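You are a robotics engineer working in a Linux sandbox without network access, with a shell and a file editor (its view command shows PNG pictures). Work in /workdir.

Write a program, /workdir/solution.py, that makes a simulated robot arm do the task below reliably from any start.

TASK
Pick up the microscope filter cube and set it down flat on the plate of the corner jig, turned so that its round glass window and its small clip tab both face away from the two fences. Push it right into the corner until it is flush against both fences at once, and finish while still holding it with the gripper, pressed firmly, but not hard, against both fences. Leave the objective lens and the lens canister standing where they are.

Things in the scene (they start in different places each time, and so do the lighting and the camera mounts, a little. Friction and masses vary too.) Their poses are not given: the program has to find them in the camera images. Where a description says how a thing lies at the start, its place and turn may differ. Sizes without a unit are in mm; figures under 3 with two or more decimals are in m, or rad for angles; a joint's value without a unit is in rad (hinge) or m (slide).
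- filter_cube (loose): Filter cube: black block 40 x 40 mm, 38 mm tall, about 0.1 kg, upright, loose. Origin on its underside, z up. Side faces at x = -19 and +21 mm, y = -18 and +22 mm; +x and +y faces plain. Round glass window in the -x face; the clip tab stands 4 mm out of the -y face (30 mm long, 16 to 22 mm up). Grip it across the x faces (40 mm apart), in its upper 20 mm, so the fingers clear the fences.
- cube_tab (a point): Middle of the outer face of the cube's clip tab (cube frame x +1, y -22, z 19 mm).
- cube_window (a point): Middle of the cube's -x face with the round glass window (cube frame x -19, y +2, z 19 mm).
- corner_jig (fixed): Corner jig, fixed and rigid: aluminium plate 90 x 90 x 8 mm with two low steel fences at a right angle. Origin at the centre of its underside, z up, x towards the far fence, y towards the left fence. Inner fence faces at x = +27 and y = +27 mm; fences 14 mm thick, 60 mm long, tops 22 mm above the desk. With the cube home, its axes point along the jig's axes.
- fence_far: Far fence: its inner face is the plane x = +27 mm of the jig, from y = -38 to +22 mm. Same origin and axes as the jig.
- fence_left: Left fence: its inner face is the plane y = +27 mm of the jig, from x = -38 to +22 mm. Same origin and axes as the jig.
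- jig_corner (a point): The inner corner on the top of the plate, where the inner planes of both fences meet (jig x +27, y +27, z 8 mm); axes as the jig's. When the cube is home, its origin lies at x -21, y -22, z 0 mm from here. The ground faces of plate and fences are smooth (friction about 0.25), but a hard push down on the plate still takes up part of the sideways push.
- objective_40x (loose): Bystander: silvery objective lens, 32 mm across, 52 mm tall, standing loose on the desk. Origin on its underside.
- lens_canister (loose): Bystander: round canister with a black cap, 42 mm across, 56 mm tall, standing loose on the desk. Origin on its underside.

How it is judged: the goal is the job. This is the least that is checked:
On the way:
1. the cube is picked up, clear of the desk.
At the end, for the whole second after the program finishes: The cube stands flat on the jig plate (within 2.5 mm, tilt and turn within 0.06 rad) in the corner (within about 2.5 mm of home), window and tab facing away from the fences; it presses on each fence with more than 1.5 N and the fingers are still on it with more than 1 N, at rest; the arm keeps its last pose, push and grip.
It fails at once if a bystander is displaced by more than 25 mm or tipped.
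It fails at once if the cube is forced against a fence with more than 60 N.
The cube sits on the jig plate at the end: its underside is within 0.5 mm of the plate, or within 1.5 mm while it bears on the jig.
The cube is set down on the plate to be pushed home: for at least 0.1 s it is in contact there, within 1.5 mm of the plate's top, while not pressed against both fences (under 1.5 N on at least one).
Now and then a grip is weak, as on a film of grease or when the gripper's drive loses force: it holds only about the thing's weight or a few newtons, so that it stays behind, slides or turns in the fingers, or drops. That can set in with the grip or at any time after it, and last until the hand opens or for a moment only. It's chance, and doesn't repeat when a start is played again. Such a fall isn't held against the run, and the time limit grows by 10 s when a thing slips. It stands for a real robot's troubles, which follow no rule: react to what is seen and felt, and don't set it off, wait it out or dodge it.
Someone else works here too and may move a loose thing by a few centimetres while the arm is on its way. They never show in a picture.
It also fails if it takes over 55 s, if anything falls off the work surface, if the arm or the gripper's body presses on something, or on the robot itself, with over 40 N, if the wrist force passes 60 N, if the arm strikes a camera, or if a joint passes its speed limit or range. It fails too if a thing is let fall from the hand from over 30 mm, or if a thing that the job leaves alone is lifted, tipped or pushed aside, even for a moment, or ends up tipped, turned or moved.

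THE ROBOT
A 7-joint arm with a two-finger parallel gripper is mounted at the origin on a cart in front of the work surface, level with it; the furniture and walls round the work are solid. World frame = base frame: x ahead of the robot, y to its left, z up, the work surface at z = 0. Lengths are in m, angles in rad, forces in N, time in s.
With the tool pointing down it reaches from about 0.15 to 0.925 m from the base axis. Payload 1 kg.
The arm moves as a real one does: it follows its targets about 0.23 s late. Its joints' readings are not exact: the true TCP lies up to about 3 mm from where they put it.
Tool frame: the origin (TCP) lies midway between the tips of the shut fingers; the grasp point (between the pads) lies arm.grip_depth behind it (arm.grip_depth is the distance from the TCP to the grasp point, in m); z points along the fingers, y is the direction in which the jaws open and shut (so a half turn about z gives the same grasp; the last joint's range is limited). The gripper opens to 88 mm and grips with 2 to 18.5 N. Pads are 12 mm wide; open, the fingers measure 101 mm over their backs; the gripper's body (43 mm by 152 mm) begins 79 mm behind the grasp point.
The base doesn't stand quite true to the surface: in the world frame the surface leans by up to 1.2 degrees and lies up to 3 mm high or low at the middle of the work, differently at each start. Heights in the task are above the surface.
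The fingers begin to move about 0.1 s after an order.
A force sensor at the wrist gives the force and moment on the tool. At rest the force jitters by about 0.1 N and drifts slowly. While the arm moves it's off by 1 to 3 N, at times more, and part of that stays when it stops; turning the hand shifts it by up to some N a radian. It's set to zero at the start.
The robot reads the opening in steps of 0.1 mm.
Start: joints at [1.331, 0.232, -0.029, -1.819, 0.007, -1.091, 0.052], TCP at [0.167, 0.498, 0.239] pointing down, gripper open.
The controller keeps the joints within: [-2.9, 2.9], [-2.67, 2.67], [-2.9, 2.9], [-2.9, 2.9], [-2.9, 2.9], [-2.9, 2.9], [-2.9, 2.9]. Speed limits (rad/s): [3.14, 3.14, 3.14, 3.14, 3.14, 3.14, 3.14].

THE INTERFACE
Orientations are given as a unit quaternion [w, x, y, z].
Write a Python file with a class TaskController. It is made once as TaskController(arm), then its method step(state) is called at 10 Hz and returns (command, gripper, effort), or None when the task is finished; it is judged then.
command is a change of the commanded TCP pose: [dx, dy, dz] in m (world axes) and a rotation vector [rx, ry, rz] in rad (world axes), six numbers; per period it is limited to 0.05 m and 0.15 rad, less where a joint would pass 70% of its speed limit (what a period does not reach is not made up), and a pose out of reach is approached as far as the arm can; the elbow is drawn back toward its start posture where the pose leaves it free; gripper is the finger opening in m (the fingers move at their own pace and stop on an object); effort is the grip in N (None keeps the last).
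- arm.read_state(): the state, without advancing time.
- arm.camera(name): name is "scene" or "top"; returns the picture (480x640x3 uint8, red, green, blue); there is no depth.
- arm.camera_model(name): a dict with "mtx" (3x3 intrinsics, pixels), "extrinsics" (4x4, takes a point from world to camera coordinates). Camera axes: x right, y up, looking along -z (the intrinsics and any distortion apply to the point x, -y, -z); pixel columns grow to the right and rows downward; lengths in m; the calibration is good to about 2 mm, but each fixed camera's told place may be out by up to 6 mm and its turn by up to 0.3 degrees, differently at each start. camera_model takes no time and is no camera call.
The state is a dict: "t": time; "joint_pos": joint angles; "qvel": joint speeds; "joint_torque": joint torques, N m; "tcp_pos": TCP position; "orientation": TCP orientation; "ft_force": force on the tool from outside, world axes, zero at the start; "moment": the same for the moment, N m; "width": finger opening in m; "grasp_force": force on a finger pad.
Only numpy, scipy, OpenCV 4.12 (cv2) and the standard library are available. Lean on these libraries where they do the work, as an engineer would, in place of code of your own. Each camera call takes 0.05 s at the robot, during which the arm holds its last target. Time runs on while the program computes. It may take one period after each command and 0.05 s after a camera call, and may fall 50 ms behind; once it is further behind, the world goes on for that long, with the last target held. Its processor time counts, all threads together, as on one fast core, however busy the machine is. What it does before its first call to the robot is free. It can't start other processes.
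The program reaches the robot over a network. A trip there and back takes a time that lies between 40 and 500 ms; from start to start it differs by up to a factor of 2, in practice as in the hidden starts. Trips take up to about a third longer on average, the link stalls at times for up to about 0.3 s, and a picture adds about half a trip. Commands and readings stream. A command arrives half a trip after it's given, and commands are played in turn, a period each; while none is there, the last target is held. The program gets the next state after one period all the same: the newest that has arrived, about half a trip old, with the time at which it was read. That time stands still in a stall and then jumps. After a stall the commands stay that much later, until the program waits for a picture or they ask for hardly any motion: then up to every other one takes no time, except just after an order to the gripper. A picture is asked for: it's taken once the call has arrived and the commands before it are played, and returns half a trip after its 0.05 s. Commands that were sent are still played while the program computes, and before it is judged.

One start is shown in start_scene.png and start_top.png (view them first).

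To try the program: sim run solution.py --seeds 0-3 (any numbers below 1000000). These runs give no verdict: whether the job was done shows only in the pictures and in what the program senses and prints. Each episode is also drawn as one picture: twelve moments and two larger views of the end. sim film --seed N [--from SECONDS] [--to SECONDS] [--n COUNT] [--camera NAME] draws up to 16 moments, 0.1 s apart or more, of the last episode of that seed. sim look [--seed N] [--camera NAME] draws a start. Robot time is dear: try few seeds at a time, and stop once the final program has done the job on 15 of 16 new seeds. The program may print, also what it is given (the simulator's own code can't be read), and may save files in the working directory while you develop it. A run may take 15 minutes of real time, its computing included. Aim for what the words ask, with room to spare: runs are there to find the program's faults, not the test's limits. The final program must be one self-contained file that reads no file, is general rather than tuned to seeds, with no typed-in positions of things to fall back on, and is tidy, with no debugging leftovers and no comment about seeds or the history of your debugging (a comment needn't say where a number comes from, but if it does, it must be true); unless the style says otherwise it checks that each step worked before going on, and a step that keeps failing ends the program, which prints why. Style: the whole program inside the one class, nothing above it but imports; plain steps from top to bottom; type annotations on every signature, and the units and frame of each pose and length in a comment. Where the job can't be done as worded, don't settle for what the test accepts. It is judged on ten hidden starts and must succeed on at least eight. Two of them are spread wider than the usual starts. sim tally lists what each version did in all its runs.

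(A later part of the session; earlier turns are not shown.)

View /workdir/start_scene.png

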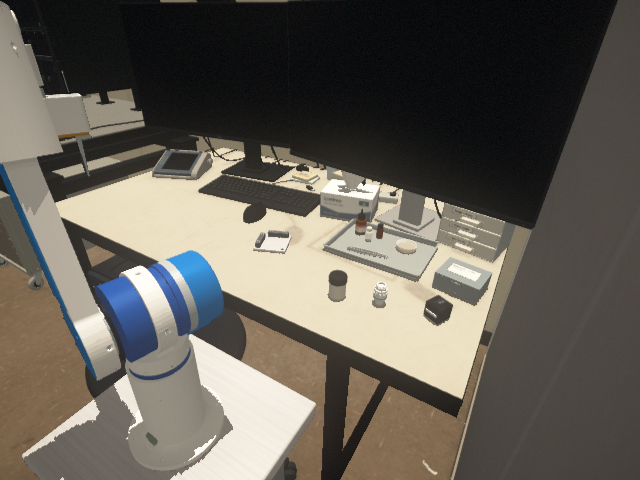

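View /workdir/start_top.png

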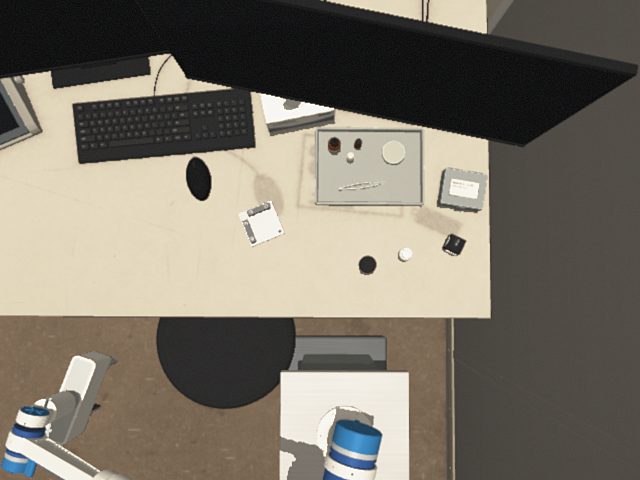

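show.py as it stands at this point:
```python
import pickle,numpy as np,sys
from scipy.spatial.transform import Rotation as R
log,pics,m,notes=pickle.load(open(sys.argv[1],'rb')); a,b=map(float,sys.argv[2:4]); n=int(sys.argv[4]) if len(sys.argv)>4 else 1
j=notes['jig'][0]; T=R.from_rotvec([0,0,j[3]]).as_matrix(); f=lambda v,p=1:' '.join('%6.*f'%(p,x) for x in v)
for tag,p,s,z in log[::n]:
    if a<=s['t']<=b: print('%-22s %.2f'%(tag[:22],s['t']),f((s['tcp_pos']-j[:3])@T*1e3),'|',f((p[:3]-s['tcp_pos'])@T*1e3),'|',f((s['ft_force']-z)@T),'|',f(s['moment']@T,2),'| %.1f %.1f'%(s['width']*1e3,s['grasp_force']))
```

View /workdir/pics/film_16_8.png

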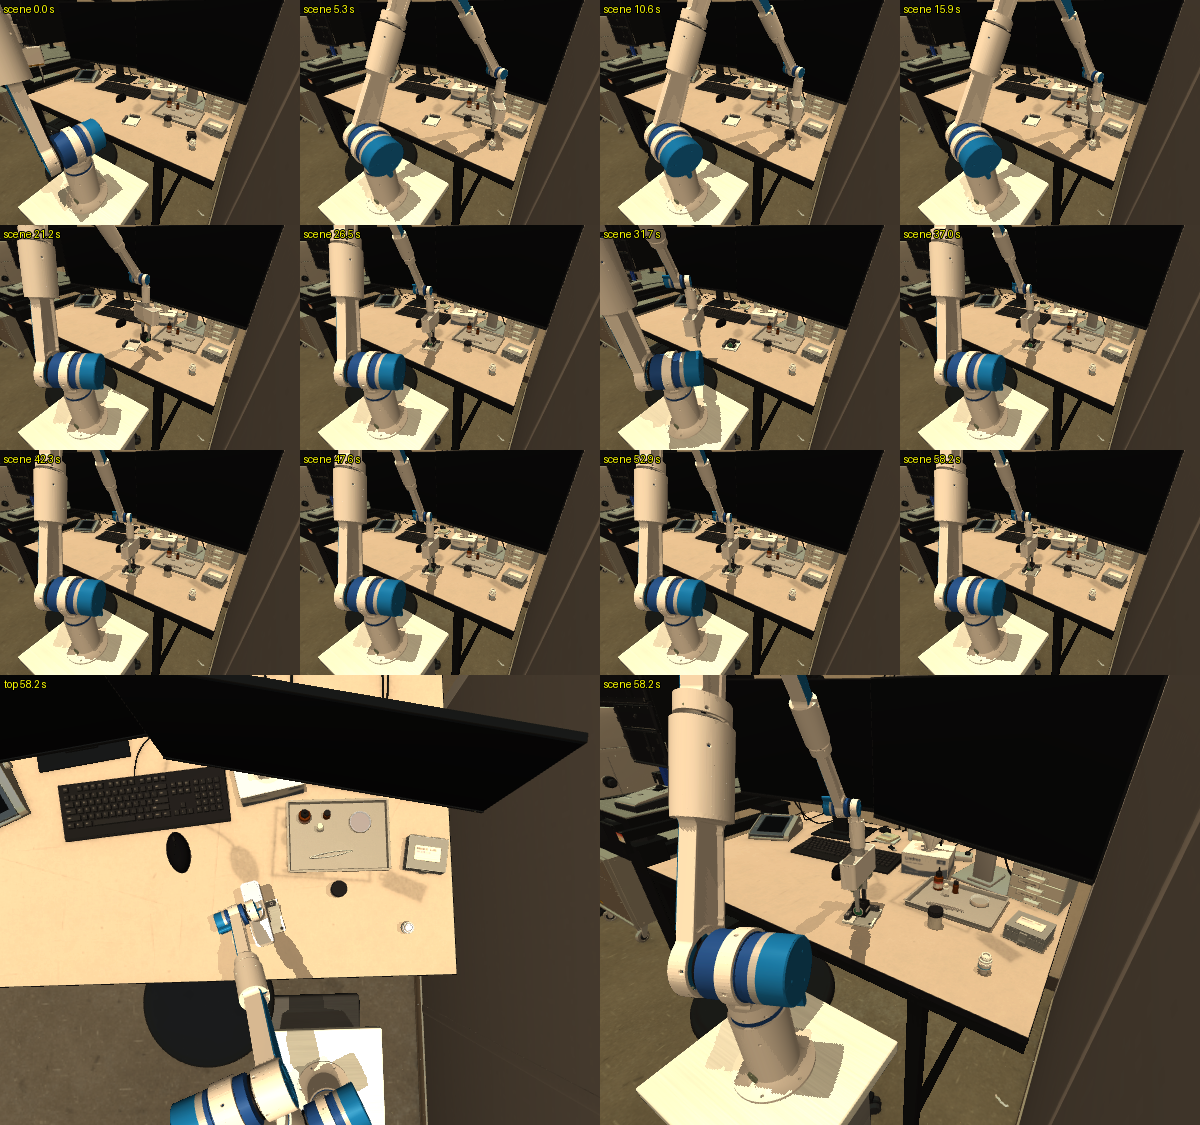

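```bash
cd /workdir; python3 show.py logs/219793360_1309.pkl 11.5 13.5; python3 show.py logs/219793360_1309.pkl 16 19; python3 show.py logs/219792644_1306.pkl 10.8 13;  python3 show.py logs/219792644_1306.pkl 18 20.2
```

```bash
cd /workdir; sim film --seed 8 --from 16.5 --to 28.5 --n 6 --camera scene
```

```text
_grasp/_feel_down      11.50  -50.4 -332.7   48.0 |   -0.3    0.1   -3.5 |   -0.1    0.0   -0.4 |   0.01   0.01   0.03 | 0.5 0.0
_grasp/_feel_down      11.59  -50.5 -332.7   47.0 |   -0.3    0.1   -3.5 |   -0.2   -0.0   -0.1 |  -0.03   0.04   0.03 | 0.5 0.0
_grasp/_feel_down      11.69  -50.5 -332.6   46.0 |   -0.2    0.0   -3.5 |   -0.3   -0.1   -0.2 |  -0.01   0.01   0.03 | 0.5 0.0
_grasp/_feel_down      11.80  -50.6 -332.6   45.1 |   -0.2    0.0   -3.5 |   -0.2   -0.0   -0.0 |  -0.01   0.01   0.02 | 0.5 0.0
_grasp/_feel_down      11.89  -50.6 -332.6   44.2 |   -0.2    0.0   -3.5 |   -0.1   -0.1   -0.0 |  -0.01   0.01   0.03 | 0.5 0.0
_grasp/_feel_down      12.00  -50.6 -332.6   43.2 |   -0.1   -0.0   -3.5 |   -0.2    0.0   -0.0 |   0.02  -0.01   0.03 | 0.5 0.0
_grasp/_feel_down      12.10  -50.6 -332.6   42.2 |   -0.1   -0.0   -3.5 |   -0.4    0.1   -0.0 |   0.00  -0.00   0.05 | 0.5 0.0
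_grasp/_feel_down      12.20  -50.6 -332.6   41.3 |   -0.1   -0.0   -3.5 |   -0.4    0.2   -0.1 |  -0.01   0.01   0.03 | 0.5 0.0
_grasp/_feel_down      12.29  -50.6 -332.6   40.4 |   -0.1   -0.0   -3.5 |   -0.1   -0.1    0.0 |  -0.02   0.00   0.03 | 0.5 0.0
_grasp/_feel_down      12.40  -50.6 -332.6   39.4 |   -0.1   -0.0   -3.5 |    0.1   -0.2   -0.1 |  -0.02   0.00   0.02 | 0.5 0.0
_grasp/_feel_down      12.50  -50.6 -332.6   38.4 |   -0.1   -0.0   -3.5 |    0.0   -0.1    0.1 |   0.01   0.00   0.02 | 0.5 0.0
_grasp/_feel_down      12.60  -50.6 -332.6   37.5 |   -0.1   -0.0   -3.5 |   -0.3   -0.1   -0.2 |   0.00  -0.01   0.03 | 0.5 0.0
_grasp/_feel_down      12.69  -50.6 -332.6   37.1 |   -0.1    0.0   -1.0 |   -1.0    1.3    6.1 |   0.22   0.17   0.02 | 0.5 3.0
_grasp/_move           12.80  -50.2 -333.0   37.0 |   -0.5    0.4    1.6 |   -1.7    1.7   10.3 |   0.33   0.29   0.01 | 0.5 5.2
_grasp/_move           12.89  -50.0 -333.3   37.0 |   -0.7    0.7    4.1 |   -1.9    2.1   11.5 |   0.37   0.31   0.03 | 0.5 5.8
_grasp/_wait_for       13.00  -50.0 -333.3   37.0 |   -0.8    0.7    4.1 |   -1.3    1.6    9.8 |   0.30   0.25   0.04 | 0.5 5.0
_grasp/_wait_for       13.10  -50.0 -333.2   37.2 |   -0.7    0.6    3.9 |    0.5   -0.4    0.1 |  -0.05  -0.06   0.05 | 0.5 0.2
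_grasp/_wait_for       13.19  -50.9 -332.3   37.9 |    0.2   -0.3    3.2 |   -0.1    0.1   -0.3 |  -0.00   0.01   0.03 | 0.5 0.0
_grasp/_open/_wait_for 13.29  -51.0 -332.3   39.1 |    0.3   -0.3    1.9 |   -0.0    0.3   -0.0 |   0.01   0.01   0.02 | 0.5 0.0
_grasp/_open/_wait_for 13.40  -51.0 -332.3   40.1 |    0.3   -0.3    1.0 |   -0.2   -0.1   -0.2 |  -0.01  -0.01   0.04 | 0.5 0.0
_grasp/_open/_wait_for 13.50  -50.9 -332.4   40.5 |    0.2   -0.2    0.6 |   -0.2    0.0   -0.2 |   0.01   0.00   0.03 | 5.6 0.0
_grasp/_feel_down      16.00  -50.6 -332.6   28.9 |   -0.1   -0.0   -3.5 |    0.2    0.0   -0.0 |  -0.01   0.01   0.02 | 66.0 0.0
_grasp/_feel_down      16.09  -50.6 -332.6   28.1 |   -0.1   -0.0   -3.5 |   -0.1   -0.1   -0.0 |   0.00  -0.00   0.03 | 66.0 0.0
_grasp/_feel_down      16.20  -50.6 -332.6   27.1 |   -0.1   -0.0   -3.5 |   -0.0   -0.2   -0.1 |  -0.00  -0.01   0.02 | 66.0 0.0
_grasp/_feel_down      16.30  -50.6 -332.6   26.2 |   -0.1   -0.0   -3.5 |   -0.3   -0.1    0.0 |  -0.00   0.01   0.02 | 66.0 0.0
_grasp/_feel_down      16.39  -50.6 -332.6   25.4 |   -0.1   -0.0   -3.5 |   -0.2    0.1    0.1 |  -0.00   0.01   0.03 | 66.0 0.0
_grasp/_feel_down      16.50  -50.6 -332.6   24.4 |   -0.1   -0.0   -3.5 |   -0.0    0.0    0.1 |  -0.02   0.03   0.02 | 66.0 0.0
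_grasp/_feel_down      16.59  -50.6 -332.6   23.5 |   -0.1   -0.0   -3.5 |    0.0   -0.0    0.4 |   0.00  -0.00   0.03 | 66.0 0.0
_grasp/_feel_down      16.70  -50.6 -332.6   22.6 |   -0.1   -0.0   -3.5 |    0.1   -0.1    0.2 |  -0.02  -0.00   0.03 | 66.0 0.0
_grasp/_feel_down      16.79  -50.6 -332.6   21.7 |   -0.1   -0.0   -2.7 |   -0.2   -0.0    0.3 |  -0.01   0.00   0.02 | 66.0 0.0
_grasp/_feel_down      16.89  -50.6 -332.6   20.8 |   -0.1   -0.0   -1.8 |   -0.1    0.0    0.2 |   0.01   0.00   0.01 | 66.0 0.0
_grasp/_wait_for       17.00  -50.6 -332.6   19.9 |   -0.1   -0.0   -0.8 |   -0.2   -0.1    0.3 |   0.00  -0.01   0.04 | 66.0 0.0
_grasp/_wait_for       17.10  -50.6 -332.6   19.4 |   -0.1   -0.0   -0.4 |    0.0   -0.1    0.3 |  -0.01  -0.00   0.03 | 66.0 0.0
_grasp/_wait_for       17.20  -50.6 -332.6   19.2 |   -0.1   -0.0   -0.2 |    0.1    0.0    0.1 |  -0.00   0.00   0.03 | 63.0 0.0
_grasp/_wait_for       17.29  -50.6 -332.6   19.2 |   -0.1   -0.0   -0.1 |    0.1   -0.2    0.3 |   0.00  -0.01   0.02 | 48.7 0.0
_grasp/_hold           17.39  -50.5 -332.7   19.1 |   -0.2    0.1   -0.1 |   -0.1   -0.4    0.5 |  -0.03   0.05   0.05 | 39.9 18.4
_grasp/_hold           17.50  -50.5 -332.7   19.1 |   -0.2    0.1   -0.1 |   -0.1   -0.3    0.7 |  -0.01   0.02   0.02 | 39.9 18.4
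_carry/_move           17.59  -50.5 -332.7   19.1 |   -0.2    0.1    3.0 |    0.1   -0.1    0.9 |  -0.02   0.03   0.01 | 39.9 18.4
_carry/_move           17.60  -50.5 -332.7   19.1 |   -0.2    0.1   11.8 |   -0.0   -0.2    0.8 |  -0.01   0.02   0.02 | 39.9 18.4
_carry/_move           17.79  -50.5 -332.7   19.1 |   -0.2    0.1   24.9 |    0.0    0.0    1.3 |  -0.01   0.01   0.03 | 39.9 18.4
_carry/_move           17.90  -50.5 -332.7   19.1 |   -0.2    0.1   40.4 |    0.2   -0.1    1.2 |  -0.02   0.00   0.04 | 39.9 18.4
_carry/_move           18.00  -51.5 -331.9   19.6 |    0.8   -0.7   55.4 |   -0.2    0.0   -1.2 |   0.02  -0.00   0.03 | 39.9 18.4
_carry/_move           18.09  -52.5 -331.2   23.5 |    1.8   -1.4   64.6 |   -0.1    0.0   -1.2 |  -0.01   0.01   0.03 | 39.9 18.4
_carry/_move           18.19  -52.3 -331.3   32.8 |    1.5   -1.3   64.1 |   -0.7   -0.5   -1.5 |   0.00   0.01   0.03 | 39.9 18.4
_carry/_move           18.30  -50.9 -331.8   47.1 |    0.1   -0.8   52.9 |    0.3   -0.3   -0.7 |   0.01  -0.02   0.01 | 39.9 18.4
_carry/_move           18.40  -50.3 -332.4   61.9 |   -0.4    0.4   38.1 |    0.4   -0.3   -0.8 |  -0.01  -0.00   0.03 | 39.9 18.4
_carry/_move           18.50  -50.2 -332.8   75.8 |   -0.7    2.5   24.2 |   -0.1   -0.1   -0.7 |  -0.01   0.00   0.03 | 39.9 18.4
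_carry/_move           18.59  -50.1 -332.9   86.3 |   -0.9    5.5   13.7 |    0.0    0.0   -0.6 |  -0.00  -0.01   0.03 | 39.9 18.4
_carry/_move           18.69  -50.1 -332.8   93.8 |   -1.1    9.4    6.2 |    0.2   -0.2   -1.0 |  -0.00   0.00   0.04 | 39.9 18.4
_carry/_move           18.80  -50.4 -332.3   97.5 |   -1.0   14.0    2.5 |    0.1   -0.1   -0.8 |  -0.01  -0.00   0.01 | 39.9 18.4
_carry/_move           18.89  -50.6 -331.4   98.8 |   -1.2   19.4    1.2 |    0.0    0.0   -1.0 |  -0.02  -0.01   0.02 | 39.9 18.4
_carry/_move           18.99  -49.9 -330.0   99.9 |   -2.2   25.1    0.1 |   -0.2   -0.3   -0.8 |   0.01  -0.00   0.03 | 39.9 18.4
_grasp/_feel_down      10.89  -97.1 -239.3   26.4 |   -0.0   -0.5   -3.5 |   -0.2   -0.2    0.6 |   0.01   0.00   0.02 | 66.0 0.0
_grasp/_feel_down      10.99  -97.1 -239.3   25.6 |   -0.0   -0.5   -3.1 |   -0.2    0.2    0.4 |   0.01   0.00   0.00 | 66.0 0.0
_grasp/_feel_down      11.10  -97.1 -239.3   24.8 |   -0.0   -0.5   -2.2 |   -0.2   -0.0    0.3 |   0.02   0.02  -0.00 | 66.0 0.0
_grasp/_feel_down      11.20  -97.1 -239.3   24.0 |   -0.0   -0.5   -1.5 |   -0.0   -0.1    0.2 |   0.01   0.00  -0.01 | 66.0 0.0
_grasp/_wait_for       11.29  -97.1 -239.3   23.4 |   -0.0   -0.5   -0.9 |   -0.2    0.0    0.5 |   0.01   0.00  -0.02 | 66.0 0.0
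_grasp/_wait_for       11.40  -97.1 -239.3   23.1 |   -0.0   -0.5   -0.6 |   -0.1   -0.0    0.4 |   0.02   0.02   0.01 | 66.0 0.0
_grasp/_wait_for       11.49  -97.1 -239.3   23.0 |   -0.0   -0.5   -0.5 |   -0.0   -0.1    0.5 |   0.00   0.00   0.00 | 63.9 0.0
_grasp/_wait_for       11.59  -96.8 -239.3   23.0 |   -0.3   -0.5   -0.4 |   -0.2   -0.4    0.5 |  -0.03  -0.02  -0.00 | 48.7 0.1
_grasp/_hold           11.69  -97.0 -239.3   23.0 |   -0.1   -0.5   -0.4 |   -0.4   -0.3    1.8 |   0.01   0.06  -0.02 | 39.9 18.5
_grasp/_hold           11.79  -96.9 -239.3   22.9 |   -0.2   -0.5   -0.4 |   -0.7   -0.3    3.1 |  -0.02   0.12  -0.01 | 39.9 18.5
_carry/_move           11.89  -96.9 -239.3   22.9 |   -0.2   -0.5    2.5 |   -0.8   -0.2    3.9 |  -0.02   0.17   0.02 | 39.9 18.5
_carry/_move           11.99  -96.9 -239.3   22.9 |   -0.2   -0.5   10.9 |   -1.1   -0.4    4.6 |  -0.04   0.21   0.00 | 39.9 18.5
_carry/_move           12.09  -96.9 -239.3   22.9 |   -0.2   -0.5   23.5 |   -0.4   -0.1    4.3 |   0.00   0.06  -0.01 | 39.9 18.5
_carry/_move           12.19  -98.0 -239.5   23.5 |    0.9   -0.3   37.7 |   -0.1    0.1   -1.4 |   0.01  -0.01  -0.00 | 39.9 18.5
_carry/_move           12.30  -99.5 -240.1   28.4 |    2.4    0.3   47.7 |   -0.5   -0.6   -1.6 |   0.01   0.02  -0.00 | 39.9 18.5
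_carry/_move           12.39  -99.3 -239.7   37.0 |    2.2   -0.1   51.7 |   -0.1   -0.4   -1.0 |   0.01   0.01  -0.01 | 39.9 18.5
_carry/_move           12.49  -98.0 -239.2   49.7 |    0.9   -0.6   47.3 |   -0.0   -0.8   -1.3 |   0.01  -0.02   0.00 | 39.9 18.5
_carry/_move           12.60  -97.3 -239.1   64.8 |    0.2   -0.7   35.2 |   -0.2    0.2   -1.1 |   0.01  -0.00  -0.01 | 39.9 18.5
_carry/_move           12.70  -97.1 -239.0   77.9 |    1.3    2.5   22.1 |   -0.2    0.1   -0.8 |  -0.01   0.01  -0.00 | 39.9 18.5
_carry/_move           12.79  -96.9 -239.0   87.7 |    4.9   12.5   12.3 |    0.3   -0.0   -0.6 |   0.00   0.02  -0.00 | 39.9 18.5
_carry/_move           12.89  -96.8 -238.9   94.7 |   10.9   28.2    5.3 |   -0.0   -0.0   -0.9 |  -0.01   0.02   0.01 | 39.9 18.5
_carry/_move           13.00  -96.1 -237.4   98.1 |   18.2   47.6    1.9 |   -0.0   -0.2   -0.8 |  -0.00   0.02  -0.00 | 39.9 18.5
_set_down/_feel_down   18.00   -8.0   -7.5   35.9 |   -0.0   -0.5   -3.5 |   -0.1    0.3    0.0 |  -0.00  -0.00  -0.00 | 39.9 18.5
_set_down/_feel_down   18.10   -8.0   -7.5   35.0 |   -0.0   -0.5   -3.5 |   -0.0    0.0    0.1 |   0.01   0.01  -0.00 | 39.9 18.5
_set_down/_feel_down   18.20   -8.0   -7.5   34.2 |   -0.0   -0.5   -3.5 |    0.2    0.1   -0.0 |  -0.00   0.01   0.01 | 39.9 18.5
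_set_down/_feel_down   18.29   -8.0   -7.5   33.5 |   -0.0   -0.5   -3.5 |   -0.1    0.1   -0.3 |  -0.01  -0.00  -0.02 | 39.9 18.5
_set_down/_feel_down   18.39   -8.0   -7.5   32.7 |   -0.0   -0.5   -3.5 |    0.1   -0.0    0.0 |  -0.01   0.00   0.01 | 39.9 18.5
_set_down/_feel_down   18.50   -8.0   -7.5   31.8 |   -0.0   -0.5   -3.5 |   -0.2    0.1    0.0 |  -0.02  -0.00   0.02 | 39.9 18.5
_set_down/_feel_down   18.60   -8.0   -7.5   31.0 |   -0.0   -0.5   -3.5 |   -0.2    0.2   -0.1 |  -0.01  -0.01  -0.01 | 39.9 18.5
_set_down/_feel_down   18.69   -8.0   -7.5   30.3 |   -0.0   -0.5   -3.5 |   -0.2    0.1    0.2 |   0.00   0.02  -0.00 | 39.9 18.5
_set_down/_feel_down   18.80   -8.0   -7.5   29.4 |   -0.0   -0.5   -3.5 |   -0.1    0.2    0.0 |  -0.01   0.00  -0.00 | 39.9 18.5
_set_down/_feel_down   18.89   -8.0   -7.5   28.6 |   -0.0   -0.5   -3.5 |   -0.2   -0.0    0.3 |  -0.00  -0.01  -0.01 | 39.9 18.5
_set_down/_feel_down   18.99   -7.9   -7.5   28.0 |   -0.1   -0.5   -1.0 |   -0.4   -0.1    3.1 |  -0.03   0.11   0.01 | 39.9 18.5
_set_down/_press       19.10   -7.6   -7.3   28.0 |   -0.4   -0.7   -1.0 |   -0.8   -0.3    6.2 |  -0.05   0.31  -0.00 | 39.9 18.5
_set_down/_press       19.20   -7.4   -7.2   27.9 |   -0.6   -0.8   -0.9 |   -1.0   -0.3    7.3 |  -0.09   0.34   0.02 | 40.0 6.0
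_set_down/_press       19.29   -7.4   -7.2   27.9 |   -0.7   -0.7   -0.9 |   -0.8   -0.2    7.0 |  -0.05   0.29   0.00 | 40.0 6.0
_set_down/_press       19.40   -7.4   -7.2   27.9 |   -0.7   -0.7   -0.8 |   -0.9   -0.1    7.0 |  -0.06   0.27  -0.01 | 40.0 6.0
_set_down/_press       19.50   -7.4   -7.2   27.9 |   -0.7   -0.7   -0.8 |   -0.7   -0.0    6.8 |  -0.06   0.25  -0.01 | 40.0 6.0
_set_down/_press       19.59   -7.4   -7.2   27.9 |   -0.7   -0.6   -0.7 |   -0.5    0.2    6.5 |  -0.03   0.21  -0.02 | 40.0 6.0
_set_down/_press       19.70   -7.5   -7.2   27.9 |   -0.7   -0.6   -0.7 |   -0.5   -0.3    6.2 |  -0.02   0.19   0.01 | 40.0 6.0
_set_down/_press       19.80   -7.5   -7.2   27.9 |   -0.7   -0.6   -0.7 |   -0.4    0.2    6.3 |  -0.04   0.16   0.00 | 40.0 6.0
_set_down/_wait_for    19.89   -7.5   -7.2   28.0 |   -0.7   -0.6   -0.7 |    0.0    0.4    6.0 |   0.02   0.05  -0.01 | 40.0 6.0
_push_home             19.99   -7.5   -7.2   28.0 |    0.0    0.1   -0.6 |    0.4    0.2    5.7 |   0.00   0.01  -0.00 | 39.9 18.5
_push_home             20.10   -7.5   -7.2   28.0 |    0.7    0.8   -0.6 |    0.6    0.6    5.0 |   0.03  -0.07   0.00 | 39.9 18.5
_push_home             20.19   -7.6   -7.2   28.0 |    1.5    1.6   -0.6 |    0.6    0.4    4.3 |   0.04  -0.09   0.00 | 39.9 18.5
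```

```text
picture: /workdir/pics/part_0_8.png
```

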